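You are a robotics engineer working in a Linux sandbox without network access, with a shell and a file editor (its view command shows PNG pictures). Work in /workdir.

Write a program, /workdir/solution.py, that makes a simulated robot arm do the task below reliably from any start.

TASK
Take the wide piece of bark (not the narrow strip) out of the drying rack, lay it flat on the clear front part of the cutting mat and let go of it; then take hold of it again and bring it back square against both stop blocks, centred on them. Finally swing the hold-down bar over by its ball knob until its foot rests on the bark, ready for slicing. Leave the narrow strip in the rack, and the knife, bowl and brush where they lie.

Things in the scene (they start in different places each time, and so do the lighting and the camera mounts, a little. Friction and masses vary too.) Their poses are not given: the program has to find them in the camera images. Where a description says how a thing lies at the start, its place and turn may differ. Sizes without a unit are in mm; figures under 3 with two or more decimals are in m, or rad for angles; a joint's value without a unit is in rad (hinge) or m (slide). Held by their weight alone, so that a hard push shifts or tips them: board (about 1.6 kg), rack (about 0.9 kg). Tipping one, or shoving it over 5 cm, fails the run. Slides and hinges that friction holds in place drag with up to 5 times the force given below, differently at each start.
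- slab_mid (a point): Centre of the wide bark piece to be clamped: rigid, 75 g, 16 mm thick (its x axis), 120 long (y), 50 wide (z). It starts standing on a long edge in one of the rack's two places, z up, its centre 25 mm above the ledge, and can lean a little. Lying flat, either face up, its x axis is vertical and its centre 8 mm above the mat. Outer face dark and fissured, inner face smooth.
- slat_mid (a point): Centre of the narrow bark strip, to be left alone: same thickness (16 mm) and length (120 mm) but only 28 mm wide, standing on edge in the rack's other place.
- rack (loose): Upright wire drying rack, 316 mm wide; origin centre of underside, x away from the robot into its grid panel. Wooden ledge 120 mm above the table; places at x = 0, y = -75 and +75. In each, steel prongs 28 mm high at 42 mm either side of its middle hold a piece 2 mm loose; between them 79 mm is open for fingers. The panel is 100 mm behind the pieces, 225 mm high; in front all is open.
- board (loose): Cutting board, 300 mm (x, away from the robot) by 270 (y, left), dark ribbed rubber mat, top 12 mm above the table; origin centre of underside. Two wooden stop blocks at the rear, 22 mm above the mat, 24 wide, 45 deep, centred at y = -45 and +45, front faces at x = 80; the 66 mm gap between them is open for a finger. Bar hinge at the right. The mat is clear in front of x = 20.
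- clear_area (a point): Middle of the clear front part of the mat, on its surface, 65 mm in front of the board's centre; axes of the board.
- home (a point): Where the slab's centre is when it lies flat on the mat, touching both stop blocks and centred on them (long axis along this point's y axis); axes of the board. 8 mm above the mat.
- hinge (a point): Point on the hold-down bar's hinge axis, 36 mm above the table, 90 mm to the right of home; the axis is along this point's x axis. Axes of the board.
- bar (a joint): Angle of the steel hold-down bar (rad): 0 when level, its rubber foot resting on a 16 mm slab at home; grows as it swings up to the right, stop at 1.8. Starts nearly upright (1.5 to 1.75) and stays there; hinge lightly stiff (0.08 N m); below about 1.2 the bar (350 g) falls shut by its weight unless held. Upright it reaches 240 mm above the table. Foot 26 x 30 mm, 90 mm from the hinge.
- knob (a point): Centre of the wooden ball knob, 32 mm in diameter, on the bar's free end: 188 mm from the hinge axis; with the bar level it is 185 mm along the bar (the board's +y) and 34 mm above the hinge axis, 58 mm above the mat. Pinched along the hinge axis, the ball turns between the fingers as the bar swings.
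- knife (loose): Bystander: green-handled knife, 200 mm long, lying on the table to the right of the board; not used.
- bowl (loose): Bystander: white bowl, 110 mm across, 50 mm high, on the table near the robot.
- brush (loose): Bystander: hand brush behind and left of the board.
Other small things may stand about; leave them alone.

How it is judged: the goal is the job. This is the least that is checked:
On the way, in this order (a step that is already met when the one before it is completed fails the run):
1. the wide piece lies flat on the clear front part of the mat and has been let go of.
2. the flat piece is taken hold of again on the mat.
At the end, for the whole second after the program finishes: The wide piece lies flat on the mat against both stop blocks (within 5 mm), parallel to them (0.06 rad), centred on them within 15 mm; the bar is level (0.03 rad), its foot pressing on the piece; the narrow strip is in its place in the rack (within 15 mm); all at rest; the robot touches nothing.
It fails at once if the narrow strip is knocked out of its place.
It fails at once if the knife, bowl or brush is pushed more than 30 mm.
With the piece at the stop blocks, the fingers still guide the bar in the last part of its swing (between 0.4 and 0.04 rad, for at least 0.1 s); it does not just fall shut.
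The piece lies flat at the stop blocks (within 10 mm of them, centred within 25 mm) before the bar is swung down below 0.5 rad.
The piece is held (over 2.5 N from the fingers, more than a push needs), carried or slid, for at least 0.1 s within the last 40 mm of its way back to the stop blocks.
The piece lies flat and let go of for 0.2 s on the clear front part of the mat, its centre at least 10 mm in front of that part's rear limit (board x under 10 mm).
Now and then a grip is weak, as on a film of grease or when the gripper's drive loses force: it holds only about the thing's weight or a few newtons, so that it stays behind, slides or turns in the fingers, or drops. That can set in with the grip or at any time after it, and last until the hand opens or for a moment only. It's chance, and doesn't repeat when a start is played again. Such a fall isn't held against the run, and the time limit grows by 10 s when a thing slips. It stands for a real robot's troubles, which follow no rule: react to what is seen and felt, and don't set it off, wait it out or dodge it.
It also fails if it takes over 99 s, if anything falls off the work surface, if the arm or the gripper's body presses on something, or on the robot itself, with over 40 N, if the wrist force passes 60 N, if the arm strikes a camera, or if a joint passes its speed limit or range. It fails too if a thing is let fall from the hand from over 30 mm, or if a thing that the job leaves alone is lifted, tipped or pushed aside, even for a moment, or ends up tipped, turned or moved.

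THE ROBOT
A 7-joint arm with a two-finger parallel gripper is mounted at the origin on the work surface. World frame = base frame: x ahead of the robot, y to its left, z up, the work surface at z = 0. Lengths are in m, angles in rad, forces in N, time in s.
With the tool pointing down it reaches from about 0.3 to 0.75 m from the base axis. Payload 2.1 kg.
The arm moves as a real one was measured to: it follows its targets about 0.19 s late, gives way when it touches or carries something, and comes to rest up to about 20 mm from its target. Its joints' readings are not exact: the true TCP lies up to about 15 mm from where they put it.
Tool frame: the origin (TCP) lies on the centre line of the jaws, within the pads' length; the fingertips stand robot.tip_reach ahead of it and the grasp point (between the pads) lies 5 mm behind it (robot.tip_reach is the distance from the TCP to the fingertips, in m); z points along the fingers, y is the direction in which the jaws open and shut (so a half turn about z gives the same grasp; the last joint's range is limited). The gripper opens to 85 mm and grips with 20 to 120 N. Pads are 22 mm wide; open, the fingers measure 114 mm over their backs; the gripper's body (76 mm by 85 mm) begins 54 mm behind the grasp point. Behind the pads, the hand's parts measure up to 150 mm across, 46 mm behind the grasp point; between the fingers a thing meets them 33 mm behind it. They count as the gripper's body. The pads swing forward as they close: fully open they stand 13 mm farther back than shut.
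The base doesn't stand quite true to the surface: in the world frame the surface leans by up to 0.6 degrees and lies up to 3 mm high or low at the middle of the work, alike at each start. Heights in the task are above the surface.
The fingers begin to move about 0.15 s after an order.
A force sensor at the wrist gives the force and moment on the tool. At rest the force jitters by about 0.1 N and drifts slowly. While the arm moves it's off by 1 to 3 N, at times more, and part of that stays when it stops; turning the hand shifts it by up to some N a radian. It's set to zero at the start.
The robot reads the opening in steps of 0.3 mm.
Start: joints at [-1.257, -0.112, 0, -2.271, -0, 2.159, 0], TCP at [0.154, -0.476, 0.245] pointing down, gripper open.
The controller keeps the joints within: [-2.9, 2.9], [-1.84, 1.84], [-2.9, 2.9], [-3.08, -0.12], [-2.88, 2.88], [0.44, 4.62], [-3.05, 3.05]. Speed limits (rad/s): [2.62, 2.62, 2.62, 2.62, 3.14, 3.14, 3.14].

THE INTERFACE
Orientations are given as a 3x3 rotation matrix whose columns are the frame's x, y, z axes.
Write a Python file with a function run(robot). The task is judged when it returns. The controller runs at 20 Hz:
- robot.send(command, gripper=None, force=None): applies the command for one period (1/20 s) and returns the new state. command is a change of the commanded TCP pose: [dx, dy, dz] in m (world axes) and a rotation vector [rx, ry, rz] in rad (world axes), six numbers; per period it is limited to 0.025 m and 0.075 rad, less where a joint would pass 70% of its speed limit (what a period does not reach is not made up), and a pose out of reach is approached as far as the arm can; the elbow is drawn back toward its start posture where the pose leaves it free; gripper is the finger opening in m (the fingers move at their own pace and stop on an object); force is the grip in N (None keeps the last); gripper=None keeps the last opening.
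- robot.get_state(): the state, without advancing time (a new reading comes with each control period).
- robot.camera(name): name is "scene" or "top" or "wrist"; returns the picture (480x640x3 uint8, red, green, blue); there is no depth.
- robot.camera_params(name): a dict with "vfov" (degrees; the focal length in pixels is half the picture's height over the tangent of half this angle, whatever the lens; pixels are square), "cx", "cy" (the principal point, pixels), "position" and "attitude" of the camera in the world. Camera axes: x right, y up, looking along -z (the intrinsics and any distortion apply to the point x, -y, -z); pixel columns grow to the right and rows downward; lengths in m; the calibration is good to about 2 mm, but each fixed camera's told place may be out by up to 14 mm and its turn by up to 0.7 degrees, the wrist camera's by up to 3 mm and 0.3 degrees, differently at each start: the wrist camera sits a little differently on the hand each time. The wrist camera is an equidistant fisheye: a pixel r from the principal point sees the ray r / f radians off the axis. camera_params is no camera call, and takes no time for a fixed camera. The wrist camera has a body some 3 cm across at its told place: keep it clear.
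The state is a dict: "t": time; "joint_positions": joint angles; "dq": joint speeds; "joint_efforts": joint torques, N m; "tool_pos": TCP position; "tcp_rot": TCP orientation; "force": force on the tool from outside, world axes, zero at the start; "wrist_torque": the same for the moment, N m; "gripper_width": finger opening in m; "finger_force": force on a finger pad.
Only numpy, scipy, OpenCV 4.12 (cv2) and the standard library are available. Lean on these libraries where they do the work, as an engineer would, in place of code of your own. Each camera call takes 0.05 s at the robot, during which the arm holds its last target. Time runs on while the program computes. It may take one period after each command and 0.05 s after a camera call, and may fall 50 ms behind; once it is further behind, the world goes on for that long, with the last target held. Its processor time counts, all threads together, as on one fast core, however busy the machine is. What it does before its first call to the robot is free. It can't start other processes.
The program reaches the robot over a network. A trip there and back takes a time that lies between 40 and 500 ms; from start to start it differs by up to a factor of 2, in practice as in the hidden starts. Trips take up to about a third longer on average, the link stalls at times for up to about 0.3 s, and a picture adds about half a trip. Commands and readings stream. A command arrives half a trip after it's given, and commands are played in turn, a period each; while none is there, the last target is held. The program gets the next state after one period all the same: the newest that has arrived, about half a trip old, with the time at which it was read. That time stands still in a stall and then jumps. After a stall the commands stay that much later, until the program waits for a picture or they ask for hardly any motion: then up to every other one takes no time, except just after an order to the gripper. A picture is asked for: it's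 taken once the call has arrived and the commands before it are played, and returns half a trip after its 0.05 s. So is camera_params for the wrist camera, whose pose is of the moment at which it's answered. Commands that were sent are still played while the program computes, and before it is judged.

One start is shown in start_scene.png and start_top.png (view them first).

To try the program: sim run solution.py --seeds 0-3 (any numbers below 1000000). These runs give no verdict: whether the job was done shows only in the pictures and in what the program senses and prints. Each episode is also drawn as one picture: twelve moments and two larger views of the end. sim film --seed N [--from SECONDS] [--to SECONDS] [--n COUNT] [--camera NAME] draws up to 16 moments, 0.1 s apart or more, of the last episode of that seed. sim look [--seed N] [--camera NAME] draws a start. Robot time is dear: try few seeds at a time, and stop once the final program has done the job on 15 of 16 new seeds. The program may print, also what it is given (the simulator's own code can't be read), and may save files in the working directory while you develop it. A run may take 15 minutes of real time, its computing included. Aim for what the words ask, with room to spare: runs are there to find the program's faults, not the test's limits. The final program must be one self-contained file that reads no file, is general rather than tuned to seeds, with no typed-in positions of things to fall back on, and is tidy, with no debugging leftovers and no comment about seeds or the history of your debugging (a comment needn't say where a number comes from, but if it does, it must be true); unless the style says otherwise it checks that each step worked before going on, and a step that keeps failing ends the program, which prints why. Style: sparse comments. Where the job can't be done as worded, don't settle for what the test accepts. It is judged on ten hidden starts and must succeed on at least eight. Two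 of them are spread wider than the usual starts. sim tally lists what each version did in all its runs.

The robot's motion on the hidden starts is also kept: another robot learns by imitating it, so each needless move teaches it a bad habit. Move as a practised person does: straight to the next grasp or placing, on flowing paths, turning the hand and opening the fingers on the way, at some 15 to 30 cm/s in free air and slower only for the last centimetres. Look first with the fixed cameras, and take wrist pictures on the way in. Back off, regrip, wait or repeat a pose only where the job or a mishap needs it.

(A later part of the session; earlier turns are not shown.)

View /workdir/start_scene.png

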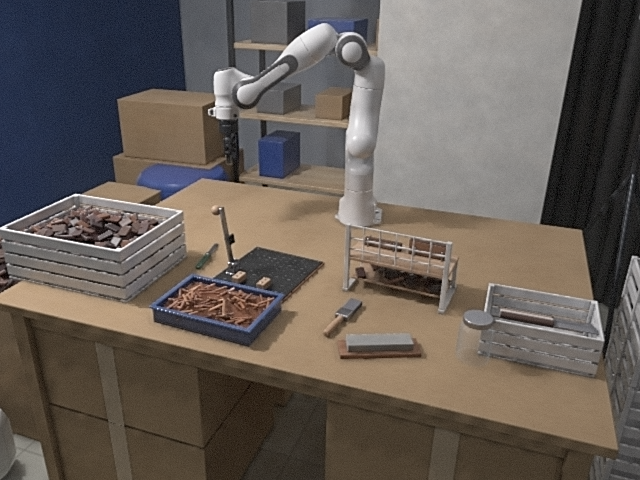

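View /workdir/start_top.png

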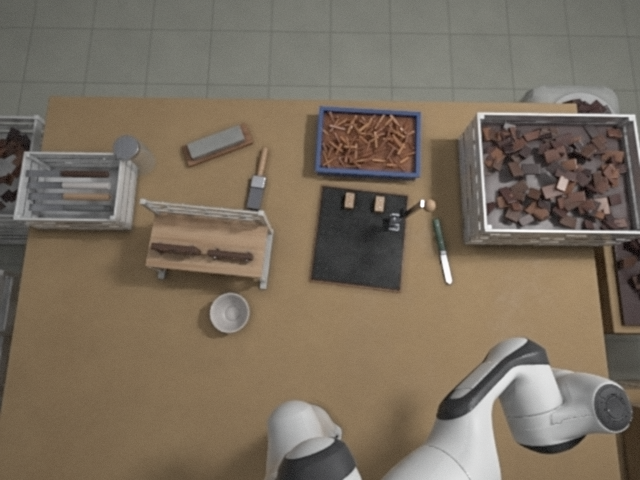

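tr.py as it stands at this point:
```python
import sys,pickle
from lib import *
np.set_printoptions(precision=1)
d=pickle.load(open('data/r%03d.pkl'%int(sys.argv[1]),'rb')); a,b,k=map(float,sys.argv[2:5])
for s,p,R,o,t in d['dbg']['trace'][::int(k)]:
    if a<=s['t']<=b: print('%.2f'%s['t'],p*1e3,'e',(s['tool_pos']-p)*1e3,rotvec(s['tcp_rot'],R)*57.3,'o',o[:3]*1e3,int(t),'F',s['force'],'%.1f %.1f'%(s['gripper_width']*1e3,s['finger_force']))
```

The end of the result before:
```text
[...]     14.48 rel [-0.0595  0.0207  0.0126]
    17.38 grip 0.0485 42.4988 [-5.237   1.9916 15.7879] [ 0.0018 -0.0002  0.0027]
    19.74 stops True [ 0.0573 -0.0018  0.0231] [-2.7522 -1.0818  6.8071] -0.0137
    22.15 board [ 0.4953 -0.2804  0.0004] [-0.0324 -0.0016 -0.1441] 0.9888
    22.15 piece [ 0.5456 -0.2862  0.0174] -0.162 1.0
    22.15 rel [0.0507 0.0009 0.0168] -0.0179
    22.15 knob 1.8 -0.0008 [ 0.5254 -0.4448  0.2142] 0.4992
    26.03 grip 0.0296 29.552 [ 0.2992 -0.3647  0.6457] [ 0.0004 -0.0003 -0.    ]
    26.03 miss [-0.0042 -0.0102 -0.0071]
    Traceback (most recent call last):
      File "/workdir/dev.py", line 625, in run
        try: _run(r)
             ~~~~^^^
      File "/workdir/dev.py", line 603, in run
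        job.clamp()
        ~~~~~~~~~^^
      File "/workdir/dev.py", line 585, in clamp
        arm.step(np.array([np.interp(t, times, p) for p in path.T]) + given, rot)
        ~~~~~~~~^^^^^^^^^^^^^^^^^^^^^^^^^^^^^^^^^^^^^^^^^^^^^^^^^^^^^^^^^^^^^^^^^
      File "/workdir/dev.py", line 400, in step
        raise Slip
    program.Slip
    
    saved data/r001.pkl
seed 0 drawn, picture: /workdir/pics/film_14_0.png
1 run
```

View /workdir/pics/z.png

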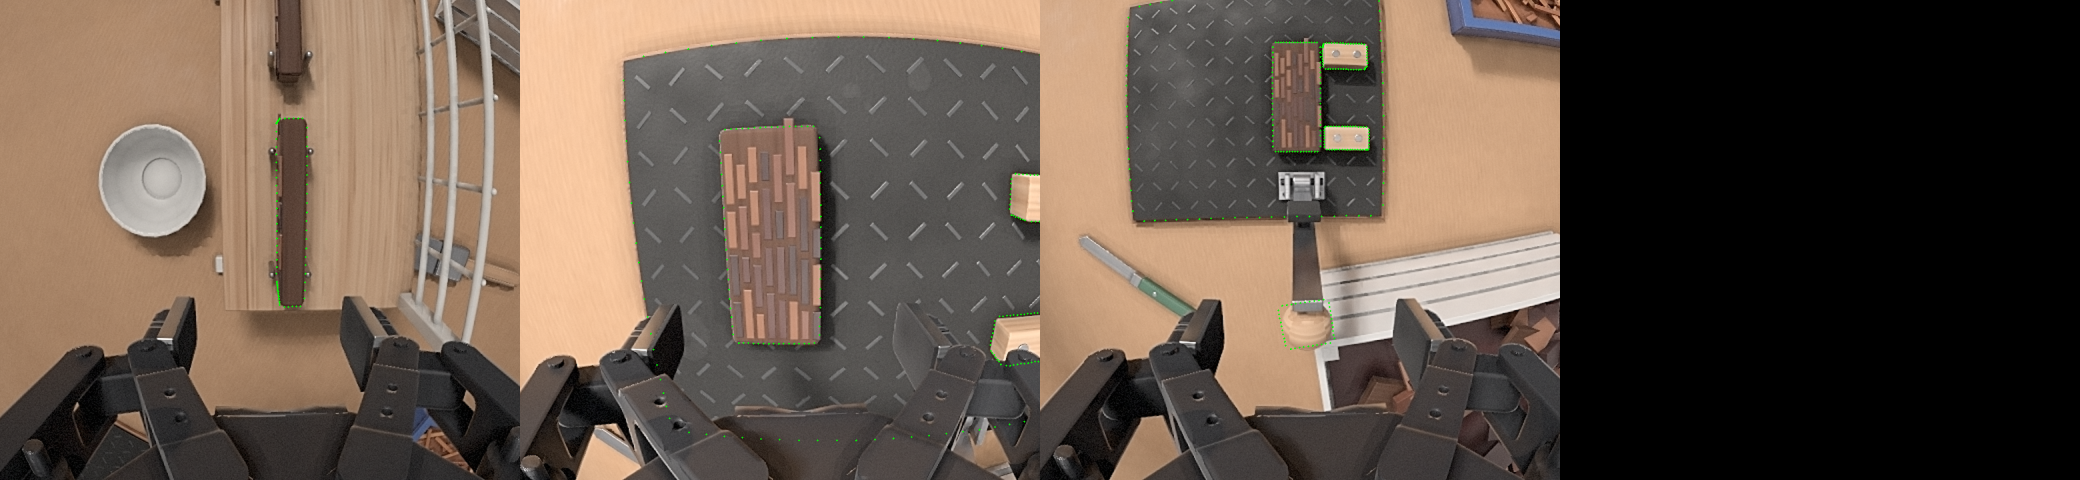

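```bash
cd /workdir; python3 tr.py 1 3.5 29 2; python3 - <<'E'
import pickle,numpy as np
np.set_printoptions(precision=4,suppress=True)
for n in (0,1):
  d=pickle.load(open('data/r%03d.pkl'%n,'rb'))
  for p in d['pics'][2:]:
    print(p['before']['t'],p['before']['tool_pos'],p['after']['t'],p['after']['tool_pos'],p['after']['dq'])
E
```

```text
3.56 [482.6 152.5 272.3] e [-25.1 -97.7  14.2] [-0.5  0.1 -0.4] o [ 1.3 -2.7 -4.1] 1 F [ 0.3 -1.8 -0.8] 60.0 0.0
3.68 [486.  179.8 268.9] e [-24.8 -90.2  14. ] [-0.   0.3 -0.4] o [ 0.4 -2.9 -3.9] 1 F [-0.5 -0.4  0.3] 60.0 0.0
3.77 [489.3 205.7 265.7] e [-25.1 -91.4  14.4] [ 0.1  0.3 -0.4] o [-0.4 -2.6 -3.7] 1 F [-0.4 -0.7  0.6] 60.0 0.0
3.87 [491.8 226.  263.2] e [-24.6 -87.6  14.1] [ 0.   0.3 -0.4] o [-1.3 -2.7 -3.5] 1 F [ 0.2  0.3 -0.6] 60.0 0.0
3.98 [493.6 240.5 261.4] e [-22.5 -73.9  12.4] [-0.2  0.2 -0.3] o [-2.1 -2.5 -3.3] 1 F [-1.1 -0.2 -0.3] 60.0 0.0
4.08 [494.7 249.1 260.4] e [-20.  -57.3  10.3] [-0.3  0.2 -0.2] o [-2.9 -2.5 -3.1] 1 F [ 0.  -0.2  0.8] 60.0 0.0
4.18 [495.  252.1 260. ] e [-16.7 -36.5   7.4] [-0.2  0.2 -0.1] o [-3.8 -2.6 -2.9] 1 F [-0.3 -0.7 -0.1] 60.0 0.0
4.53 [494.9 253.2 257.4] e [-6.8 -2.6  2.5] [0.4 0.8 0. ] o [-5.9 -2.2 -2.8] 1 F [-0.5  0.9 -0.5] 60.0 0.0
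4.62 [494.6 256.5 249.7] e [-4.7 -5.9  9.6] [ 0.5  0.8 -0.2] o [-7.4 -1.9 -3.2] 1 F [-0.6 -0.1 -0.2] 60.0 0.0
4.73 [494.  261.7 237.3] e [ -2.9 -12.1  21.9] [ 0.5  0.8 -0.5] o [-7.8 -2.  -3.5] 1 F [-0.6 -0.2  0.2] 60.0 0.0
4.83 [493.3 267.2 223.9] e [ -1.4 -18.   34.6] [ 0.4  0.8 -0.6] o [-7.6 -3.  -3.7] 1 F [-0.8 -0.1 -0. ] 60.0 0.0
4.92 [492.8 271.8 210.2] e [  0.6 -21.   45.2] [ 0.3  0.5 -0.7] o [-7.3 -3.9 -4. ] 1 F [-0.6 -0.3  0.9] 60.0 0.0
5.03 [492.4 275.1 196.1] e [  2.6 -18.9  51.4] [ 0.2  0.3 -0.6] o [-7.2 -3.9 -4.4] 1 F [-0.3 -0.6  0.2] 60.0 0.0
5.12 [492.3 276.6 181.7] e [  3.4 -13.8  55.5] [ 0.2  0.3 -0.5] o [-6.9 -3.6 -4.2] 1 F [-2.2 -0.1 -0.3] 60.0 0.0
5.23 [492.3 276.6 168.2] e [ 3.1 -6.4 53.6] [ 0.2  0.3 -0.3] o [-6.6 -3.3 -3.6] 1 F [-0.3 -0.5  0.1] 60.0 0.0
5.33 [492.3 276.6 159.9] e [ 2.5 -1.5 46.7] [ 0.2  0.5 -0.1] o [-6.4 -2.7 -3.8] 1 F [-0.7  0.4 -0.4] 60.0 0.0
5.42 [492.3 276.6 157. ] e [ 2.2  0.6 35.5] [ 0.3  0.6 -0.1] o [-6.2 -2.2 -4.2] 1 F [-1.2  0.7 -0.5] 60.0 0.0
5.53 [492.3 276.6 157. ] e [ 2.1  0.8 19.8] [ 0.3  0.7 -0.1] o [-5.9 -2.  -4.8] 1 F [-0.5  0.   0. ] 60.0 0.0
5.61 [492.3 276.6 157. ] e [ 2.   0.2 11. ] [ 0.3  0.8 -0.1] o [-5.7 -2.  -5.4] 1 F [-0.7  0.6 -0.4] 60.0 0.0
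5.70 [492.3 276.6 157. ] e [ 2.  -0.6  4.1] [ 0.3  0.9 -0.2] o [-5.3 -2.2 -5.2] 1 F [-0.8 -0.1 -0.6] 60.0 0.0
5.83 [492.3 276.6 157. ] e [ 2.6 -1.2  1.6] [ 0.2  0.9 -0.2] o [-4.9 -2.6 -5.4] 1 F [-0.6 -0.1  0.3] 60.0 0.0
5.92 [492.3 276.6 157. ] e [ 3.  -0.7  1.2] [ 0.1  0.7 -0.1] o [-4.3 -2.9 -5.3] 1 F [-0.4  0.2  0.2] 60.0 0.0
6.03 [492.3 276.6 157. ] e [ 3.2 -0.   0.8] [-0.   0.6 -0. ] o [-3.7 -2.8 -5.4] 1 F [-0.6  0.3  0. ] 60.0 0.0
6.12 [492.3 276.6 157. ] e [3.3 0.6 0.5] [-0.1  0.4  0. ] o [-3.3 -2.4 -5.3] 1 F [-0.9  0.4 -0.3] 60.0 0.0
6.23 [492.3 276.6 157. ] e [3.5 1.3 0.1] [-0.2  0.3  0.1] o [-2.8 -1.9 -5.2] 1 F [-1.   0.  -0.1] 60.0 0.0
6.31 [492.3 276.6 157. ] e [ 3.6  1.5 -0.2] [-0.2  0.2  0.2] o [-2.2 -1.5 -5.3] 1 F [-1.1  0.1 -0.4] 60.0 0.0
6.43 [492.3 276.6 157. ] e [ 4.1  1.2 -0.6] [-0.4  0.1  0.2] o [-1.6 -1.4 -5.5] 1 F [-1.   0.2 -0.2] 60.0 0.0
6.51 [492.3 276.6 157. ] e [ 4.4  0.8 -0.8] [-0.5  0.   0.2] o [-0.9 -1.5 -5.7] 1 F [-1.3 -0.  -0.2] 60.0 0.0
6.61 [492.3 276.6 157. ] e [ 4.7  0.1 -1. ] [-0.6 -0.   0.1] o [-0.1 -1.7 -5.9] 1 F [-0.8  0.3 -0.3] 60.0 0.0
6.72 [492.3 276.6 157. ] e [ 4.8 -0.6 -0.9] [-0.7 -0.2  0.1] o [ 0.7 -2.  -6.1] 1 F [-0.5  0.2 -0.1] 60.0 0.0
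6.83 [492.3 276.6 157. ] e [ 4.3 -0.7 -0.8] [-0.7 -0.2  0. ] o [ 1.  -2.1 -6.1] 0 F [-0.5  0.3 -0.2] 60.0 0.0
6.93 [492.3 276.6 157. ] e [ 3.4 -0.4 -0.5] [-0.7 -0.2 -0.1] o [ 1.  -2.1 -6.1] 0 F [-0.7  0.4  0.1] 60.0 0.0
7.03 [492.3 276.6 157. ] e [ 2.6 -0.  -0.2] [-0.6 -0.2 -0.2] o [ 1.  -2.1 -6.1] 0 F [-0.5 -0.2 -0.4] 59.4 0.0
7.13 [492.3 276.6 157. ] e [1.9 0.2 0. ] [-0.6 -0.2 -0.4] o [ 1.  -2.1 -6.1] 0 F [-1.   0.4 -0.1] 45.5 0.0
7.22 [492.3 276.6 157. ] e [1.6 0.2 0.1] [-0.5 -0.2 -0.5] o [ 1.  -2.1 -6.1] 0 F [-0.9  0.3 -0.4] 31.8 0.0
7.33 [491.9 276.5 157. ] e [ 0.3 -0.5  0.7] [-0.5 -0.1 -0.7] o [ 1.  -2.1 -6.1] 0 F [-3.  -0.9  2.9] 15.6 18.6
7.43 [491.5 276.3 158.5] e [ 0.4 -0.4 -0.2] [-0.5 -0.2 -0.7] o [ 1.  -2.1 -6.1] 1 F [-0.5  0.3 -0.9] 15.3 42.9
7.53 [491.5 276.3 165.1] e [ 0.4 -0.5 -7.1] [-0.5 -0.2 -0.8] o [ 0.8 -2.4 -5.6] 1 F [-0.5  0.2 -1.1] 15.3 42.9
7.61 [491.5 276.3 177.9] e [  0.4  -0.6 -20.2] [-0.5 -0.2 -0.9] o [ 0.8 -2.6 -5.4] 1 F [-0.7  0.1 -0.3] 15.3 43.1
7.72 [491.5 276.3 196.7] e [  0.4  -0.5 -38.8] [-0.4 -0.2 -1.1] o [ 0.7 -2.8 -5.4] 1 F [-0.7  0.1 -1.3] 15.3 43.0
7.83 [491.5 276.3 216.1] e [  0.5   0.1 -56.6] [-0.3 -0.3 -1.1] o [ 0.8 -2.7 -5.2] 1 F [-2.9 -0.8 -2.1] 15.3 42.9
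7.90 [491.4 275.1 230.7] e [  0.5   1.6 -68. ] [-0.2 -0.3 -1. ] o [ 1.  -2.5 -5. ] 1 F [-2.1  0.3 -2.1] 15.3 42.9
8.03 [490.9 270.7 243.1] e [  0.8   6.  -66.1] [ 0.1 -0.6 -1. ] o [ 1.  -2.4 -4.9] 1 F [-1.7 -0.1 -3.5] 15.3 42.9
8.13 [489.8 261.4 255.4] e [  2.8  15.1 -57.3] [ 0.2 -0.9 -0.9] o [ 1.  -2.4 -5.2] 1 F [-1.2 -0.2 -1.4] 15.3 43.0
8.21 [488.4 248.2 265. ] e [  5.2  28.  -51.2] [ 0.3 -1.3 -0.9] o [ 1.2 -2.4 -5.4] 1 F [-2.1  1.5  0.1] 15.3 43.0
8.30 [486.6 232.2 271.8] e [  7.1  41.7 -41.4] [ 0.3 -1.5 -0.8] o [ 1.6 -2.3 -5.6] 1 F [ 0.1  0.3 -0.3] 15.3 43.0
8.41 [484.4 213.3 276.4] e [  8.5  53.9 -30.9] [ 0.3 -1.7 -0.6] o [ 2.  -2.1 -5.7] 1 F [-0.8  0.6 -0.2] 15.3 42.9
8.52 [481.9 190.8 279.2] e [ 10.7  65.  -21.8] [ 0.2 -2.  -0.1] o [ 2.3 -2.3 -5.2] 1 F [-1.6  1.5 -0.9] 15.3 42.9
8.63 [479.  165.3 280. ] e [ 14.2  74.8 -12. ] [ 0.2 -2.5  0.7] o [ 2.4 -2.5 -5. ] 1 F [-0.2 -0.7 -1.6] 15.3 42.9
8.71 [475.9 137.6 280. ] e [17.2 90.  -7.1] [ 0.2 -3.2  1.5] o [ 3.3 -2.4 -4.9] 1 F [-0.6 -0.5  0.7] 15.3 42.9
8.82 [472.8 109.9 280. ] e [19.2 98.7 -2.8] [ 0.2 -3.9  2.3] o [ 4.  -2.8 -4.6] 1 F [-0.6  1.1 -1.7] 15.3 43.0
8.93 [469.7  82.1 280. ] e [ 19.7 105.2  -1.6] [ 0.2 -4.6  3.2] o [ 4.6 -2.8 -4.5] 1 F [-1.7  1.   0. ] 15.3 43.0
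9.02 [466.6  54.4 280. ] e [ 20.  110.3  -1.8] [ 0.2 -5.2  4. ] o [ 5.1 -2.8 -4.6] 1 F [-0.9  0.9 -0.2] 15.3 42.9
9.12 [463.5  26.7 280. ] e [ 19.2 107.3  -2.4] [ 0.2 -5.6  4.5] o [ 5.5 -2.8 -4.7] 1 F [-0.1  0.2 -0.1] 15.3 42.9
9.23 [460.4  -1.  280. ] e [ 17.6 103.5  -2.5] [ 0.5 -5.9  4.9] o [ 5.9 -2.9 -4.9] 1 F [-0.6  0.5 -1.8] 15.3 42.9
9.32 [457.3 -28.7 280. ] e [ 16.7 107.7  -2.4] [ 0.8 -6.5  5.4] o [ 6.1 -3.2 -5. ] 1 F [-0.1  0.  -1.7] 15.3 43.0
9.43 [454.1 -56.4 280. ] e [ 14.5 106.1  -2.1] [ 1.3 -6.8  5.6] o [ 6.3 -3.2 -5.1] 1 F [0.3 0.8 1.1] 15.3 43.0
9.53 [451.  -84.1 280. ] e [ 11.3 105.   -3.2] [ 1.7 -7.1  5.7] o [ 6.4 -3.1 -5.2] 1 F [ 0.9  0.3 -1.7] 15.3 43.0
9.62 [ 447.9 -111.7  280. ] e [  8.5 110.1  -4.1] [ 1.9 -7.8  6.1] o [ 6.2 -3.2 -5.4] 1 F [ 2.3  0.2 -0.6] 15.3 43.0
9.72 [ 445.3 -135.3  279.7] e [  3.4 104.5  -2.8] [ 1.9 -8.1  6.2] o [ 5.9 -3.  -5.6] 1 F [-0.4  0.2 -2.5] 15.3 43.0
9.83 [ 443.1 -154.3  277.8] e [-0.7 94.6  1.3] [ 1.9 -8.3  6.1] o [ 5.4 -3.  -5.7] 1 F [ 0.3  0.6 -0.8] 15.3 43.0
9.93 [ 440.9 -174.1  273.2] e [-2.8 87.5  7.5] [ 1.9 -8.6  6.1] o [ 4.8 -3.1 -5.7] 1 F [-0.6  0.9 -2.1] 15.3 43.0
10.03 [ 439.1 -189.9  266.6] e [-4.3 77.9 14.6] [ 1.8 -8.6  6. ] o [ 4.1 -3.1 -5.6] 1 F [ 1.3  1.6 -2.6] 15.3 43.0
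10.12 [ 437.7 -202.9  258.2] e [-4.9 72.1 22.5] [ 1.8 -8.8  6.1] o [ 3.3 -3.1 -5.5] 1 F [ 2.  -0.8 -2.5] 15.3 43.0
10.22 [ 436.5 -213.6  247.6] e [-5.2 63.2 30.7] [ 1.6 -8.6  5.8] o [ 2.6 -3.  -5.4] 1 F [-0.3  0.3 -1.1] 15.3 43.0
10.31 [ 435.6 -221.7  235.5] e [-5.  55.3 38.5] [ 1.5 -8.3  5.7] o [ 1.8 -2.9 -5.3] 1 F [ 1.  -1.5 -1.3] 15.3 43.0
10.43 [ 434.9 -227.9  220.8] e [-4.9 44.  44.9] [ 1.3 -7.5  5.1] o [ 1.1 -2.9 -5.3] 1 F [ 1.7 -0.5 -1.1] 15.3 43.0
10.52 [ 434.5 -231.7  204.7] e [-4.5 36.3 52.3] [ 1.3 -7.   4.9] o [ 0.4 -3.  -5.7] 1 F [ 1.6 -1.4 -1.3] 15.3 43.0
10.62 [ 434.3 -233.3  186.5] e [-4.2 26.6 58.2] [ 1.3 -6.1  4.6] o [-0.2 -2.7 -5.9] 1 F [ 2.5 -1.7 -1.4] 15.3 43.0
10.73 [ 434.3 -233.3  162.7] e [-4.  17.4 67.8] [ 1.3 -5.2  4.3] o [-0.6 -2.3 -6.3] 1 F [ 2.4 -1.8 -1.5] 15.3 43.0
10.82 [ 434.3 -233.3  135.2] e [-4.5 11.8 83.1] [ 1.4 -4.3  4.2] o [-1.  -1.7 -6.5] 1 F [ 1.1 -2.5 -1.9] 15.3 42.9
10.92 [ 434.3 -233.3  112.4] e [-6.1  7.1 90.8] [ 1.4 -2.8  3.8] o [-1.5 -1.3 -6.3] 1 F [ 2.7 -1.9 -2. ] 15.3 42.9
11.03 [ 434.3 -233.3   95.5] e [-7.8  4.5 89.4] [ 1.3 -1.1  3.1] o [-2.1 -1.  -6.2] 1 F [ 1.8 -2.  -0.7] 15.3 42.9
11.13 [ 434.3 -233.3   84.5] e [-7.3  2.9 76.7] [ 0.9 -0.1  2.7] o [-2.7 -0.9 -5.9] 1 F [ 1.  -1.5 -1.5] 15.3 42.9
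11.22 [ 434.3 -233.3   75.1] e [-6.4  1.8 63.6] [0.5 0.5 2.5] o [-3.2 -0.8 -5.6] 1 F [ 1.7 -0.2 -2.4] 15.3 42.9
11.32 [ 434.3 -233.3   68.4] e [-6.2  0.9 46.8] [0.3 1.1 2.5] o [-3.7 -0.7 -5.3] 1 F [ 0.1 -1.5 -3.1] 15.3 42.9
11.41 [ 434.3 -233.3   64.1] e [-6.5  0.5 35. ] [0.2 1.4 2.4] o [-4.4 -0.7 -5.2] 1 F [ 2.2 -2.2 -4.9] 15.3 42.9
11.51 [ 434.3 -233.3   61.4] e [-6.8  0.3 24. ] [0.2 1.6 2.3] o [-5.4 -0.7 -5.3] 1 F [ 1.6 -0.9 -4.4] 15.3 42.9
11.62 [ 434.3 -233.3   58.9] e [-6.4  0.1 17.2] [0.1 1.6 2.2] o [-6.5 -0.7 -5.7] 1 F [ 1.  -1.2 -2.9] 15.3 42.9
11.72 [ 434.3 -233.3   56.4] e [-5.7 -0.1 14.7] [0.1 1.5 2. ] o [-7.5 -0.7 -5.6] 1 F [ 1.5 -1.4 -2.7] 15.3 42.9
11.82 [ 434.3 -233.3   53.9] e [-4.5 -0.3 14.1] [0.1 1.2 1.8] o [-8.  -0.8 -6. ] 1 F [ 1.1 -1.  -2.4] 15.3 42.9
11.93 [ 434.3 -233.3   51.4] e [-3.2 -0.4 14.9] [0.  1.  1.5] o [-8.1 -0.9 -6.1] 1 F [ 1.9 -1.3 -2.3] 15.3 43.0
12.03 [ 434.3 -233.3   48.9] e [-1.8 -0.5 15.8] [0.  0.7 1.2] o [-7.9 -1.  -5.1] 1 F [ 1.5 -1.5 -2.8] 15.3 43.0
12.12 [ 434.3 -233.3   46.4] e [-1.  -0.5 16.8] [-0.   0.5  1. ] o [-7.7 -1.1 -4. ] 1 F [ 1.9 -1.  -2.2] 15.3 43.0
12.23 [ 434.3 -233.3   43.9] e [-0.4 -0.5 16.9] [-0.   0.4  0.8] o [-7.7 -1.1 -2.8] 1 F [ 1.6 -0.7 -2.1] 15.3 43.0
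12.32 [ 434.3 -233.3   41.4] e [-0.2 -0.5 17.2] [-0.   0.3  0.7] o [-7.7 -1.2 -2.3] 1 F [ 1.8 -0.7 -2.5] 15.3 43.0
12.42 [ 434.3 -233.3   38.9] e [-0.1 -0.5 16.5] [-0.   0.2  0.6] o [-7.8 -1.3 -1.7] 1 F [ 1.  -0.3 -2.5] 15.3 43.0
12.53 [ 434.3 -233.3   36.4] e [-0.1 -0.3 15. ] [0.  0.2 0.5] o [-7.9 -1.3 -1.7] 1 F [ 1.6 -0.3 -2.4] 15.3 43.0
12.62 [ 434.3 -233.3   33.9] e [ 0.2 -0.  15.6] [-0.1  0.2  0.3] o [-7.9 -1.3 -1.9] 1 F [ 0.6 -1.2  3.9] 15.3 43.5
12.72 [ 434.4 -233.4   40.2] e [ 0.2 -0.1  9.3] [-0.1  0.2  0. ] o [-7.8 -1.2 -1.5] 0 F [ 1.3 -0.9  3.3] 15.3 43.5
12.82 [ 435.7 -233.6   40.5] e [-1.   0.1  8.9] [-0.1  0.2 -0.1] o [-7.8 -1.2 -1.5] 0 F [ 1.6 -1.   4.3] 15.3 43.6
12.92 [ 437.7 -233.9   41. ] e [-3.   0.4  8.3] [-0.1  0.1 -0.3] o [-7.8 -1.2 -1.5] 0 F [ 1.3 -1.1  5.3] 15.3 43.8
13.03 [ 440.2 -234.2   41.6] e [-5.2  0.7  7.7] [-0.1  0.1 -0.4] o [-7.8 -1.2 -1.5] 0 F [ 2.4 -1.4 -1. ] 16.7 0.0
13.12 [ 442.7 -234.6   42.3] e [-7.   1.6  5.4] [ 0.  -0.1 -0.4] o [-7.8 -1.2 -1.5] 0 F [ 1.7 -1.1 -1.1] 27.9 0.0
13.22 [ 444.7 -234.9   42.8] e [-8.5  2.7  3. ] [ 0.1 -0.1 -0.3] o [-7.8 -1.2 -1.5] 0 F [ 1.5 -1.3 -1.7] 36.8 0.1
13.31 [ 446.  -235.1   43.1] e [-8.3  3.1  1.5] [ 0.2 -0.1 -0.3] o [-7.8 -1.2 -1.5] 0 F [ 1.8 -1.2 -2.3] 46.0 0.1
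13.43 [ 446.1 -235.1   43.1] e [-4.8  2.9  1. ] [ 0.2 -0.4 -0.2] o [-7.8 -1.2 -1.5] 0 F [ 1.1 -0.5 -1.6] 57.5 0.2
13.53 [ 446.1 -235.1   43.8] e [-1.5  2.4  0.3] [ 0.2 -0.6 -0.1] o [-7.8 -1.2 -1.5] 1 F [ 1.6 -0.1 -2.4] 67.2 0.2
13.59 [ 446.1 -235.1   45.6] e [ 0.2  2.2 -1.5] [ 0.2 -0.5 -0. ] o [-7.6 -0.3 -1. ] 1 F [ 2.1 -1.1 -2. ] 73.1 0.0
13.72 [ 446.1 -235.1   49.9] e [ 2.7  1.8 -5.7] [0.5 1.5 0. ] o [-6.9  0.1 -0.7] 1 F [ 1.4 -1.  -1.7] 84.8 0.0
13.82 [ 446.1 -235.1   56.3] e [  3.5   1.7 -12.2] [1.1 5.4 0. ] o [-5.8  0.3 -0.7] 1 F [ 1.8 -1.1 -1.7] 85.1 0.0
13.92 [ 446.  -235.4   64.9] e [  4.    1.8 -20.8] [ 1.9 10.3  0. ] o [-5.   0.3 -0.7] 1 F [ 1.4 -0.9 -1.6] 85.1 0.0
14.03 [ 445.3 -236.9   75. ] e [  5.8   1.9 -30.9] [ 2.7 15.6 -0. ] o [-4.5  0.3 -0.7] 1 F [ 1.1 -0.3 -1.7] 85.1 0.0
14.13 [ 444.1 -239.5   83.1] e [ 12.4   0.5 -39.6] [ 2.9 19.1 -0.1] o [-3.9 -0.  -1. ] 1 F [ 2.4 -0.8 -2.5] 85.1 0.0
14.22 [ 442.9 -242.    88.9] e [ 18.2  -1.2 -43.4] [ 2.8 20.9 -0.2] o [-3.1 -0.5 -1.4] 1 F [ 3.1 -0.5 -2.8] 85.1 0.0
14.32 [ 442.1 -243.6   92.8] e [ 22.   -3.7 -40.9] [ 2.3 20.6 -0.5] o [-2.4 -1.  -1.7] 1 F [ 2.4 -0.9 -1.7] 85.1 0.0
14.41 [ 441.8 -244.3   94.4] e [ 23.5  -6.4 -32.6] [ 1.6 18.1 -1.1] o [-1.6 -1.6 -2.1] 1 F [ 4.1 -1.8 -1.5] 85.1 0.0
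14.81 [ 441.7 -244.2   93.9] e [ 5.3 -6.5 -1.7] [-0.2  3.1 -1.8] o [-0.8 -2.2 -2.3] 1 F [ 2.3 -0.8  0.7] 85.1 0.0
14.93 [ 441.8 -242.5   88.8] e [ 1.  -5.2  4.4] [-0.2  2.4 -1.8] o [-0.1 -4.  -2.1] 1 F [ 2.6 -1.7 -0.7] 85.1 0.0
15.03 [ 441.9 -239.    78.5] e [ 0.4 -6.9 14.4] [-0.3  2.2 -1.7] o [-0.5 -4.2 -2.4] 1 F [ 2.6 -1.5 -0.3] 85.1 0.0
15.12 [ 442.  -236.2   67. ] e [ 0.4 -7.8 24.7] [-0.2  2.  -1.5] o [-0.6 -3.6 -3.1] 1 F [ 2.6 -1.4 -0. ] 75.6 0.0
15.22 [ 442.1 -234.8   55.3] e [ 0.1 -6.2 33.9] [-0.2  1.8 -1.3] o [-0.3 -3.2 -3.1] 1 F [ 3.2 -1.3  0.3] 75.1 0.0
15.31 [ 442.1 -234.6   43.6] e [-0.2 -3.2 42.1] [-0.2  1.4 -1.1] o [-0.3 -2.5 -3. ] 1 F [ 2.3 -1.3 -0.1] 75.1 0.0
15.43 [ 442.1 -234.6   35. ] e [-0.8  1.  41.9] [-0.1  0.9 -0.8] o [-0.4 -1.6 -2.7] 1 F [ 3.7 -1.   0.7] 75.1 0.0
15.53 [ 442.1 -234.6   32. ] e [-1.9  3.4 33.2] [-0.1  0.5 -0.5] o [-0.6 -0.8 -2.5] 1 F [ 2.4 -1.3 -0. ] 75.1 0.0
15.62 [ 442.1 -234.6   32. ] e [-2.8  3.7 23.2] [-0.1  0.4 -0.4] o [-1.1 -0.2 -2.6] 1 F [ 4.3 -1.2  0.5] 75.1 0.0
15.70 [ 442.1 -234.6   32. ] e [-3.7  3.2 13.8] [-0.   0.4 -0.4] o [-1.7  0.2 -2.6] 1 F [ 3.  -1.2 -0.2] 75.1 0.0
15.82 [ 442.1 -234.6   32. ] e [-5.6  2.4  3.7] [ 0.   0.6 -0.3] o [-2.7  0.5 -2.6] 1 F [ 2.9 -1.1 -0.9] 75.1 0.0
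15.93 [ 442.1 -234.6   32. ] e [-6.3  1.9  0.7] [ 0.   0.6 -0.3] o [-4.2  0.8 -2.6] 1 F [ 2.9 -0.9 -1. ] 75.1 0.0
15.99 [ 442.1 -234.6   32. ] e [-6.2  1.7  0.6] [ 0.   0.6 -0.3] o [-5.5  1.1 -2.9] 1 F [ 2.4 -1.   0.2] 75.1 0.0
16.12 [ 442.1 -234.6   32. ] e [-4.9  1.4  1.3] [ 0.   0.4 -0.2] o [-6.1  1.1 -3. ] 1 F [ 2.9 -1.1 -0.5] 75.1 0.0
16.22 [ 442.1 -234.6   32. ] e [-3.7  1.3  1.9] [-0.   0.3 -0.2] o [-6.   1.2 -2.5] 1 F [ 2.8 -1.3 -0.2] 75.1 0.0
16.32 [ 442.1 -234.6   32. ] e [-2.4  1.1  2.6] [-0.   0.2 -0.1] o [-5.9  1.3 -1.7] 1 F [ 2.7 -1.1 -0.1] 75.1 0.0
16.40 [ 442.1 -234.6   32. ] e [-1.6  1.1  3. ] [-0.   0.1 -0.1] o [-6.   1.5 -1. ] 1 F [ 2.3 -1.5 -0. ] 75.1 0.0
16.52 [ 442.1 -234.6   32. ] e [-1.3  1.1  3.1] [-0.   0.1 -0.1] o [-6.   1.6 -0.7] 1 F [ 2.6 -0.9 -0.1] 75.1 0.0
16.63 [ 442.1 -234.6   32. ] e [-1.4  1.   3.1] [-0.   0.  -0.1] o [-6.3  1.8 -0.3] 1 F [ 2.7 -1.2 -0.2] 75.1 0.0
16.73 [ 442.1 -234.6   32. ] e [-1.4  0.8  3. ] [ 0.   0.  -0.1] o [-6.7  1.9  0. ] 1 F [ 2.7 -0.8 -0.4] 75.1 0.0
16.83 [ 442.1 -234.6   32. ] e [-1.5  0.7  2.7] [ 0.   0.  -0.1] o [-7.   1.9  0.4] 1 F [ 2.7 -1.  -0.3] 75.1 0.0
16.92 [ 442.1 -234.6   32. ] e [-1.6  0.7  2.3] [ 0.   0.  -0.1] o [-7.1  2.   0.6] 0 F [ 2.8 -1.2 -0.3] 75.1 0.0
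17.03 [ 442.1 -234.6   32. ] e [-1.4  0.7  1.9] [ 0.   0.  -0.1] o [-7.1  2.   0.6] 0 F [ 2.7 -1.3  0.1] 75.1 0.0
17.12 [ 442.1 -234.6   32. ] e [-1.2  0.8  1.6] [ 0.1 -0.  -0.1] o [-7.1  2.   0.6] 0 F [ 2.8 -1.2  0.3] 75.1 0.0
17.23 [ 442.1 -234.6   32. ] e [-1.   0.9  1.3] [ 0.1 -0.  -0.1] o [-7.1  2.   0.6] 0 F [ 2.7 -1.5  0.1] 63.3 0.0
17.33 [ 442.1 -234.6   32. ] e [0.6 0.4 1.9] [-0.  -0.2 -0.1] o [-7.1  2.   0.6] 0 F [-8.4  3.6 31.7] 48.8 38.5
17.43 [ 443.  -234.8   32.4] e [0.3 0.  2. ] [-0.1 -0.3 -0.1] o [-7.1  2.   0.6] 1 F [ 2.6 -1.3 -1. ] 48.5 42.5
17.53 [ 449.2 -236.    34. ] e [-6.   1.3  0.2] [-0.  -0.3 -0.2] o [-6.5  1.9  1.5] 1 F [ 1.7 -1.   2.7] 48.8 42.9
17.62 [ 460.6 -241.2   34.8] e [-17.4   6.5  -0.6] [-0.  -0.3 -0.3] o [-6.3  1.9  2. ] 1 F [ 1.7 -1.   3.2] 48.8 42.9
17.72 [ 473.8 -248.1   35. ] e [-30.5  13.4  -0.8] [-0.  -0.3 -0.5] o [-6.2  1.9  2.3] 1 F [ 0.4 -0.7  2.6] 48.8 42.9
17.83 [ 487.1 -255.1   35. ] e [-41.4  19.9  -0.6] [-0.1 -0.4 -0.6] o [-6.2  1.9  2.4] 1 F [ 1.9 -0.5 -0.9] 48.5 42.5
17.93 [ 500.7 -261.1   34.9] e [-46.9  23.1   0.1] [-0.3 -0.9 -0.6] o [-6.4  2.   2.4] 1 F [ 1.8 -0.  -0.2] 48.5 42.5
18.02 [ 514.9 -265.5   34.7] e [-50.5  22.9   0.8] [-0.4 -1.2 -0.5] o [-6.2  2.   2.4] 1 F [ 1.5 -0.9 -1.3] 48.5 42.5
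18.13 [ 528.9 -267.7   34.3] e [-50.3  18.2   1.5] [-0.5 -1.3 -0.5] o [-6.   2.1  2.6] 1 F [ 1.3 -1.2 -1.1] 48.5 42.5
18.23 [ 537.7 -269.    34. ] e [-45.5  12.9   1.7] [-0.5 -1.2 -0.4] o [-5.4  2.   2.7] 1 F [ 1.8 -2.5 -1.4] 48.5 42.5
18.32 [ 542.7 -269.7   34. ] e [-39.7   9.1   1.7] [-0.3 -1.  -0.3] o [-5.   1.9  2.8] 1 F [ 2.  -0.8 -0.6] 48.5 42.5
18.38 [ 545.9 -270.1   34. ] e [-34.9   6.7   1.9] [-0.3 -1.  -0.2] o [-4.9  1.9  2.9] 1 F [ 3.3 -0.8  0.6] 48.5 42.5
18.51 [ 548.  -270.4   34. ] e [-21.1   2.6   1.9] [-0.1 -0.9  0.1] o [-5.2  1.8  3.1] 1 F [-0.4 -0.3  6. ] 48.8 43.2
18.62 [ 549.3 -270.6   34. ] e [-14.5   0.7   1.9] [ 0.1 -0.7  0.2] o [-5.6  1.6  3.4] 1 F [-1.2  0.4  6.9] 48.8 43.3
18.73 [ 550.5 -270.8   34. ] e [-11.5  -0.4   1.9] [ 0.2 -0.6  0.3] o [-5.9  1.1  3.8] 1 F [ 0.9 -0.6  2.1] 48.5 42.8
18.83 [ 551.7 -270.9   34. ] e [-9.7 -1.1  1.9] [ 0.2 -0.5  0.3] o [-5.8  0.6  4.1] 1 F [0.2 0.2 4. ] 48.8 43.0
18.90 [ 552.8 -271.1   34. ] e [-9.5 -1.3  1.9] [ 0.3 -0.5  0.4] o [-5.9  0.1  4.4] 1 F [ 0.8 -0.7  3.5] 48.8 42.9
18.99 [ 554.  -271.3   34. ] e [-9.1 -1.5  1.9] [ 0.3 -0.4  0.4] o [-6.3 -0.2  4.6] 1 F [-0.1 -1.2  4.5] 48.8 43.1
19.12 [ 555.2 -271.4   34. ] e [-8.5 -1.6  1.9] [ 0.4 -0.4  0.4] o [-6.9 -0.4  4.9] 1 F [-0.2 -1.2  4.9] 48.8 43.0
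19.23 [ 556.4 -271.6   34. ] e [-8.5 -1.6  1.9] [ 0.4 -0.4  0.5] o [-7.3 -0.8  5.1] 1 F [-0.4 -0.7  5.2] 48.8 43.0
19.33 [ 557.6 -271.8   34. ] e [-8.4 -1.5  1.9] [ 0.4 -0.3  0.5] o [-7.8 -1.1  5.4] 1 F [-0.8 -1.2  4.1] 48.8 43.1
19.43 [ 558.8 -271.9   34. ] e [-8.3 -1.4  1.9] [ 0.4 -0.3  0.6] o [-8.  -1.4  5.7] 1 F [-0.4 -1.   4.6] 48.8 43.1
19.52 [ 560.  -272.1   34. ] e [-7.9 -1.2  1.9] [ 0.4 -0.3  0.7] o [-8.3 -1.7  6. ] 1 F [-0.4 -1.5  5.1] 48.8 43.1
19.63 [ 561.2 -272.3   34. ] e [-7.5 -1.   2. ] [ 0.4 -0.3  0.8] o [-8.5 -1.9  6.3] 1 F [-0.7 -0.7  5.5] 48.8 43.1
19.73 [ 562.4 -272.4   34. ] e [-7.8 -0.8  2. ] [ 0.4 -0.2  0.8] o [-8.5 -2.1  6.6] 1 F [-2.6 -1.1  6.9] 48.8 43.2
19.82 [ 559.4 -272.    34. ] e [-4.7 -1.2  2. ] [ 0.5 -0.1  0.7] o [-8.7 -2.1  6.7] 0 F [-3.1 -1.1  6.3] 48.8 43.2
19.93 [ 559.4 -272.    34. ] e [-4.5 -1.1  2. ] [0.5 0.  0.5] o [-8.7 -2.1  6.7] 0 F [-3.5 -1.2  6.9] 48.8 43.2
20.02 [ 559.4 -272.    34. ] e [-4.3 -1.1  2.1] [0.5 0.2 0.4] o [-8.7 -2.1  6.7] 0 F [-4.1 -1.   6.9] 48.8 43.2
20.12 [ 559.4 -272.    34. ] e [-4.3 -1.1  2.1] [0.5 0.2 0.3] o [-8.7 -2.1  6.7] 0 F [-3.3 -1.2  7. ] 48.8 43.2
20.23 [ 559.4 -272.    34. ] e [-3.5 -0.1  0.3] [0.5 0.3 0.4] o [-8.7 -2.1  6.7] 0 F [ 1.8 -1.5 -0. ] 60.5 0.0
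20.32 [ 559.3 -272.    37.1] e [-1.9  1.8 -5.7] [0.5 0.4 0.5] o [-9.4 -1.9  6.3] 1 F [ 3.1 -1.  -0.1] 69.8 0.0
20.43 [ 559.1 -272.    45.9] e [ -0.3   3.7 -17.8] [0.6 0.6 0.6] o [-9.8 -0.9  4.9] 1 F [ 2.9 -1.  -0.4] 70.0 0.0
20.52 [ 558.7 -271.9   60.9] e [  0.7   4.3 -34.1] [0.6 0.7 0.6] o [-9.5  0.3  2.9] 1 F [ 2.9 -1.2 -0.1] 70.0 0.0
20.63 [ 558.2 -271.8   81.7] e [  1.8   4.  -54.6] [0.6 0.6 0.5] o [-9.1  1.2  1.4] 1 F [ 2.7 -1.4 -0.6] 70.0 0.0
20.71 [ 557.6 -271.7  108.2] e [  3.9   3.2 -79.9] [0.5 0.5 0.5] o [-8.6  1.5  0.8] 1 F [ 2.5 -1.  -1.1] 70.0 0.0
20.83 [ 556.9 -271.7  136.1] e [   9.     1.1 -102.2] [ 0.3 -0.1  0.4] o [-7.9  1.3  0.4] 1 F [-0.9 -0.2 -0.9] 70.0 2.0
20.93 [ 556.2 -271.6  164. ] e [   9.7    0.9 -120.1] [0.3 0.  0.3] o [-7.   1.1  0.1] 1 F [ 0.4 -1.3 -2.9] 70.0 0.7
21.01 [ 555.5 -271.5  191.9] e [  12.5   -0.1 -134.1] [ 0.2 -0.3  0.3] o [-6.4  1.1 -0.5] 1 F [ 1.5 -0.6 -2.2] 70.0 0.0
21.12 [ 554.7 -272.3  219.1] e [  16.9   -0.7 -129.5] [ 0.1 -0.8  0.3] o [-5.7  1.  -0.6] 1 F [ 3.9 -0.3 -0.2] 70.0 0.0
21.21 [ 553.8 -274.9  242. ] e [  18.6    1.7 -125.7] [ 0.  -0.9  0.4] o [-4.8  0.9 -0.6] 1 F [ 3.6 -2.3  0.7] 70.0 0.0
21.29 [ 552.6 -279.6  262.4] e [  19.1    6.6 -118.9] [-0.  -1.   0.4] o [-3.9  0.8 -0.2] 1 F [ 2.6  0.3 -0.4] 70.0 0.0
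21.42 [ 551.3 -285.9  278.4] e [ 17.9  13.8 -95.9] [-0.  -1.1  0.4] o [-3.   0.8  0.1] 1 F [2.7 0.3 1.1] 70.0 0.0
21.51 [ 549.9 -294.   290.7] e [ 17.1  21.9 -82.1] [-0.1 -1.1  0.4] o [-2.2  0.8  0.4] 1 F [ 1.9 -0.4 -0.7] 70.0 0.0
21.62 [ 547.8 -306.5  301.4] e [ 15.9  32.9 -64.2] [-0.2 -1.1  0.2] o [-1.5  0.8  0.8] 1 F [ 3.3 -0.3  0.4] 70.0 0.0
21.73 [ 545.6 -321.3  306.8] e [ 15.1  43.7 -48.1] [-0.3 -1.  -0.1] o [-0.7  1.1  0.8] 1 F [ 3.  -0.2  0.7] 70.0 0.0
21.83 [ 543.3 -337.1  307.4] e [ 14.6  53.4 -33.5] [-0.3 -0.9 -0.7] o [-0.1  1.2  1.6] 1 F [ 4.2 -0.   0.7] 70.0 0.0
21.93 [ 540.7 -355.9  305.9] e [ 14.4  63.6 -20.1] [-0.4 -0.8 -1.3] o [0.3 1.1 2. ] 1 F [ 3.7 -0.4  1.8] 70.0 0.0
22.03 [ 537.8 -376.3  304.2] e [13.1 72.7 -8.8] [-0.5 -0.8 -1.6] o [0.7 1.2 1.8] 1 F [ 2.6 -0.1  0.9] 70.0 0.0
22.13 [ 535.8 -391.   303. ] e [ 9.9 73.  -0.4] [-0.7 -0.8 -1.8] o [0.6 1.2 1.5] 1 F [ 2.9 -0.9  0.7] 70.0 0.0
22.15 [ 534.6 -399.8  302.3] e [10.2 79.2  1.1] [-0.7 -0.8 -1.8] o [0.3 1.3 1.4] 1 F [ 2.9 -0.4 -0.1] 70.0 0.0
22.15 [ 534.1 -402.8  302. ] e [10.7 82.2  1.4] [-0.7 -0.8 -1.8] o [0.3 1.3 1.4] 1 F [ 2.9 -0.4 -0.1] 70.0 0.0
22.88 [ 533.8 -404.7  299.7] e [-1.5  2.  -4.8] [-1.1  0.3 -1.3] o [-0.3  1.  -0.3] 1 F [ 3.  -0.6 -0.2] 70.0 0.0
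22.98 [ 532.6 -410.   293. ] e [-0.1  7.2  2.6] [-1.1  0.2 -1.3] o [-0.8  0.8 -2.5] 1 F [ 2.6 -0.8 -0.2] 70.0 0.0
23.09 [ 531.1 -417.3  283.8] e [ 1.6 14.4 12.2] [-1.1  0.2 -1.2] o [-1.   0.9 -3.5] 1 F [ 2.7 -1.1 -0.1] 70.0 0.0
23.18 [ 529.6 -424.6  274.6] e [ 3.  20.9 21.2] [-1.1  0.3 -1. ] o [-1.1  0.9 -3.8] 1 F [ 2.2 -0.4  0. ] 70.0 0.0
23.27 [ 528.2 -431.5  265.1] e [ 3.3 24.6 28.4] [-1.1  0.4 -0.8] o [-1.2  0.7 -4.1] 1 F [ 2.7 -0.5  0.3] 70.0 0.0
23.39 [ 526.9 -437.5  255. ] e [ 0.9 24.  31.6] [-0.8  0.8 -0.5] o [-1.8  0.6 -4.3] 1 F [ 2.8 -0.5  0.5] 70.0 0.0
23.47 [ 526.  -442.2  244.2] e [-1.3 23.6 36. ] [-0.5  1.2 -0.4] o [-2.7  1.  -4.1] 1 F [ 2.5 -2.   0.1] 70.0 0.0
23.57 [ 525.5 -444.6  232.7] e [-4.4 18.6 37.1] [-0.1  1.6 -0.3] o [-4.   1.2 -4.1] 1 F [ 3.5 -1.  -0. ] 70.0 0.0
23.69 [ 525.4 -444.8  220.9] e [-6.  11.2 37.1] [ 0.1  1.7 -0.3] o [-5.3  1.5 -4.1] 1 F [ 0.6 -1.6  0.4] 70.0 0.0
23.79 [ 525.4 -444.8  212.2] e [-6.   5.9 35.2] [ 0.1  1.7 -0.3] o [-6.4  1.5 -4.4] 1 F [ 3.2 -0.5  0.6] 70.0 0.0
23.89 [ 525.4 -444.8  209.2] e [-4.5  1.8 27.5] [ 0.1  1.5 -0.2] o [-7.2  1.4 -4.8] 1 F [ 2.5 -1.2  0. ] 70.0 0.0
23.97 [ 525.4 -444.8  209.2] e [-2.6 -0.3 19.5] [ 0.1  1.4 -0.2] o [-7.4  1.2 -4.7] 1 F [ 3.2 -1.8 -0.3] 70.0 0.0
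24.06 [ 525.4 -444.8  209.2] e [ 0.1 -1.6 10.5] [ 0.   1.3 -0.2] o [-7.2  0.7 -4.8] 1 F [ 2.3 -0.8 -1.3] 70.0 0.0
24.06 [ 525.4 -444.8  209.2] e [ 0.1 -1.6 10.5] [ 0.   1.3 -0.2] o [-6.9  0.5 -5. ] 1 F [ 2.3 -0.8 -1.3] 70.0 0.0
24.06 [ 525.4 -444.8  209.2] e [ 0.1 -1.6 10.5] [ 0.   1.3 -0.2] o [-6.9  0.5 -5. ] 1 F [ 2.3 -0.8 -1.3] 70.0 0.0
24.38 [ 525.4 -444.8  209.2] e [ 4.5 -2.1  1.3] [-0.  1.  0.] o [-5.8  0.1 -5. ] 1 F [ 2.5 -1.3 -0.1] 70.0 0.0
24.49 [ 525.4 -444.8  209.2] e [ 4.6 -2.4  1.3] [-0.   0.9 -0. ] o [-4.4 -0.4 -5. ] 1 F [ 2.6 -1.2  0.2] 70.0 0.0
24.57 [ 525.4 -444.8  209.2] e [ 4.8 -2.6  1.4] [-0.   0.9 -0. ] o [-3.6 -0.9 -4.6] 1 F [ 2.7 -0.9  0.3] 70.0 0.0
24.68 [ 525.4 -444.8  209.2] e [ 4.9 -2.7  1.5] [-0.   0.8 -0. ] o [-2.9 -1.4 -4.3] 1 F [ 2.8 -1.   0.3] 70.0 0.0
24.77 [ 525.4 -444.8  209.2] e [ 5.  -2.8  1.5] [ 0.   0.7 -0. ] o [-2.5 -1.7 -4. ] 1 F [ 2.3 -0.8  0.1] 70.0 0.0
24.88 [ 525.4 -444.8  209.2] e [ 5.2 -3.2  1.3] [-0.   0.6 -0.1] o [-1.9 -2.1 -3.8] 1 F [ 2.5 -0.7  0.2] 70.0 0.0
24.99 [ 525.4 -444.8  209.2] e [ 5.  -3.8  0.4] [-0.   0.5 -0.1] o [-1.  -2.7 -3.8] 1 F [ 2.4 -1.4  0. ] 70.0 0.0
25.07 [ 525.4 -444.8  209.2] e [ 4.8 -4.2 -0.7] [-0.   0.4 -0.1] o [-0.3 -3.5 -4.2] 1 F [ 2.9 -1.2 -0.1] 70.0 0.0
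25.18 [ 525.4 -444.8  209.2] e [ 4.4 -4.3 -1.9] [-0.   0.3 -0.1] o [ 0.4 -4.3 -4.8] 1 F [ 2.6 -1.3 -0.2] 70.0 0.0
25.25 [ 525.4 -444.8  209.2] e [ 4.1 -4.1 -2.5] [ 0.   0.3 -0.1] o [ 0.6 -4.6 -5.1] 0 F [ 3.  -1.6 -0.1] 70.0 0.0
25.38 [ 525.4 -444.8  209.2] e [ 3.6 -3.6 -2.9] [ 0.   0.2 -0.1] o [ 0.6 -4.6 -5.1] 0 F [ 2.5 -1.  -0.3] 70.0 0.0
25.48 [ 525.4 -444.8  209.2] e [ 3.  -3.  -2.7] [ 0.   0.1 -0.1] o [ 0.6 -4.6 -5.1] 0 F [ 2.8 -1.   0. ] 70.0 0.0
25.58 [ 525.4 -444.8  209.2] e [ 2.3 -2.2 -2.3] [ 0.1  0.1 -0.1] o [ 0.6 -4.6 -5.1] 0 F [ 3.3 -1.3 -0.4] 70.0 0.0
25.68 [ 525.4 -444.8  209.2] e [ 1.7 -1.4 -1.6] [ 0.1  0.  -0. ] o [ 0.6 -4.6 -5.1] 0 F [ 2.3 -1.  -0.2] 67.5 0.0
25.78 [ 525.4 -444.8  209.2] e [ 1.3 -0.7 -0.9] [ 0.1 -0.  -0. ] o [ 0.6 -4.6 -5.1] 0 F [ 2.8 -0.8  0.2] 53.3 0.0
25.78 [ 525.4 -444.8  209.2] e [ 1.3 -0.7 -0.9] [ 0.1 -0.  -0. ] o [ 0.6 -4.6 -5.1] 0 F [ 2.8 -0.8  0.2] 53.3 0.0
25.98 [ 525.4 -444.8  209.2] e [ 0.4 -0.3 -0. ] [ 0.2 -0.1 -0. ] o [ 0.6 -4.6 -5.1] 0 F [ 2.9 -1.4  0.4] 29.6 29.6
26.09 [ 525.6 -443.4  209.9] e [ 0.2 -1.8 -0.7] [ 0.2 -0.2 -0. ] o [ 0.6 -4.6 -5.1] 0 F [ 2.9 -1.8  0.4] 29.6 29.6
26.18 [ 526.4 -438.5  211.9] e [-0.5 -6.6 -2.7] [ 0.2 -0.2 -0. ] o [ 0.6 -4.6 -5.1] 0 F [ 2.9 -1.6  0.4] 29.6 29.6
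26.27 [ 528.1 -427.2  216.1] e [ -2.2 -18.   -6.9] [ 0.2 -0.2 -0. ] o [ 0.6 -4.6 -5.1] 0 F [ 2.8 -1.8  0.4] 29.6 29.6
26.39 [ 530.4 -411.1  220.8] e [ -4.6 -34.  -11.6] [ 0.2 -0.2 -0. ] o [ 0.6 -4.6 -5.1] 0 F [ 2.9 -1.7  0.7] 29.6 29.6
26.48 [ 532.9 -394.4  224.2] e [ -7.  -50.7 -15. ] [ 0.2 -0.2 -0. ] o [ 0.6 -4.6 -5.1] 0 F [ 2.5 -2.2  0.5] 29.6 29.6
26.58 [ 535.4 -377.4  226.1] e [ -9.5 -67.5 -16.8] [ 0.2 -0.2 -0. ] o [ 0.6 -4.6 -5.1] 0 F [ 2.1 -3.3  0.3] 29.6 29.7
26.68 [ 538.  -360.4  226.5] e [-11.5 -82.  -16.2] [ 0.3 -0.3  0.1] o [ 0.6 -4.6 -5.1] 0 F [ 1.2 -3.2  0.3] 29.6 29.7
26.77 [ 540.4 -343.4  225.5] e [-13.  -92.6 -12.6] [ 0.5 -0.4  0.6] o [ 0.6 -4.6 -5.1] 0 F [ 0.6 -4.3 -0.6] 29.6 29.7
26.89 [ 542.7 -326.6  222.9] e [-13.  -95.   -5.3] [ 0.8 -0.5  1. ] o [ 0.6 -4.6 -5.1] 0 F [ 0.4 -2.7 -1.3] 29.6 29.7
26.92 [ 544.8 -310.1  219. ] e [ -14.5 -107.6   -0.3] [ 0.8 -0.5  1.1] o [ 0.6 -4.6 -5.1] 0 F [-0.7 -3.   0.9] 29.3 29.4
26.92 [ 547.2 -294.   213.6] e [ -16.8 -123.6    5.1] [ 0.8 -0.5  1.1] o [ 0.6 -4.6 -5.1] 0 F [-0.7 -3.   0.9] 29.3 29.4
27.18 [ 549.3 -278.5  206.8] e [-11.  -88.9  19.6] [ 1.4 -0.5  1.7] o [ 0.6 -4.6 -5.1] 0 F [ 1.1 -2.1  1.1] 20.6 0.0
4.175 [0.4822 0.2516 0.2731] 4.425 [0.4801 0.2599 0.2677] [ 0.2214  0.0215 -0.1955 -0.0001 -0.004   0.0156  0.0232]
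5.2333 [0.4807 0.2599 0.2673] 5.4917 [0.4808 0.2598 0.2672] [ 0.1368  0.0004 -0.1367  0.0003 -0.0001 -0.0004 -0.0009]
7.0167 [0.4857 0.2635 0.2167] 7.25 [0.486  0.2632 0.2164] [ 0.0916  0.0003 -0.0929  0.0008  0.0001  0.0022  0.0007]
9.0583 [0.4279 0.4    0.2554] 9.35 [0.428  0.4004 0.2554] [ 0.0809  0.0007 -0.082   0.0015 -0.0002 -0.0002 -0.0003]
13.125 [ 0.4361 -0.2442  0.098 ] 13.3917 [ 0.4365 -0.2436  0.0975] [-0.0727 -0.0004  0.0705 -0.0002 -0.0005  0.0024  0.0005]
15.5 [ 0.4351 -0.2467  0.085 ] 15.7667 [ 0.4353 -0.2467  0.085 ] [ 0.0569 -0.     -0.0527 -0.0002  0.0002 -0.0039  0.0006]
23.475 [ 0.5449 -0.3933  0.3012] 23.8667 [ 0.5457 -0.3925  0.3023] [-0.0281 -0.0004  0.0363  0.0005  0.0001  0.0003 -0.001 ]
4.1833 [0.4784 0.2157 0.2674] 4.425 [0.4854 0.2473 0.2614] [ 0.2217  0.2091 -0.1351  0.1642 -0.0802  0.0003  0.1261]
14.4833 [ 0.4646 -0.2525  0.0707] 14.775 [ 0.449  -0.2516  0.0916] [-0.0817 -0.3353  0.0326 -0.4843  0.0795  0.3986 -0.1153]
22.15 [ 0.5448 -0.3206  0.3034] 22.7167 [ 0.5306 -0.4002  0.2946] [-0.035   0.1112  0.0006  0.155  -0.0001 -0.0501 -0.0446]
```

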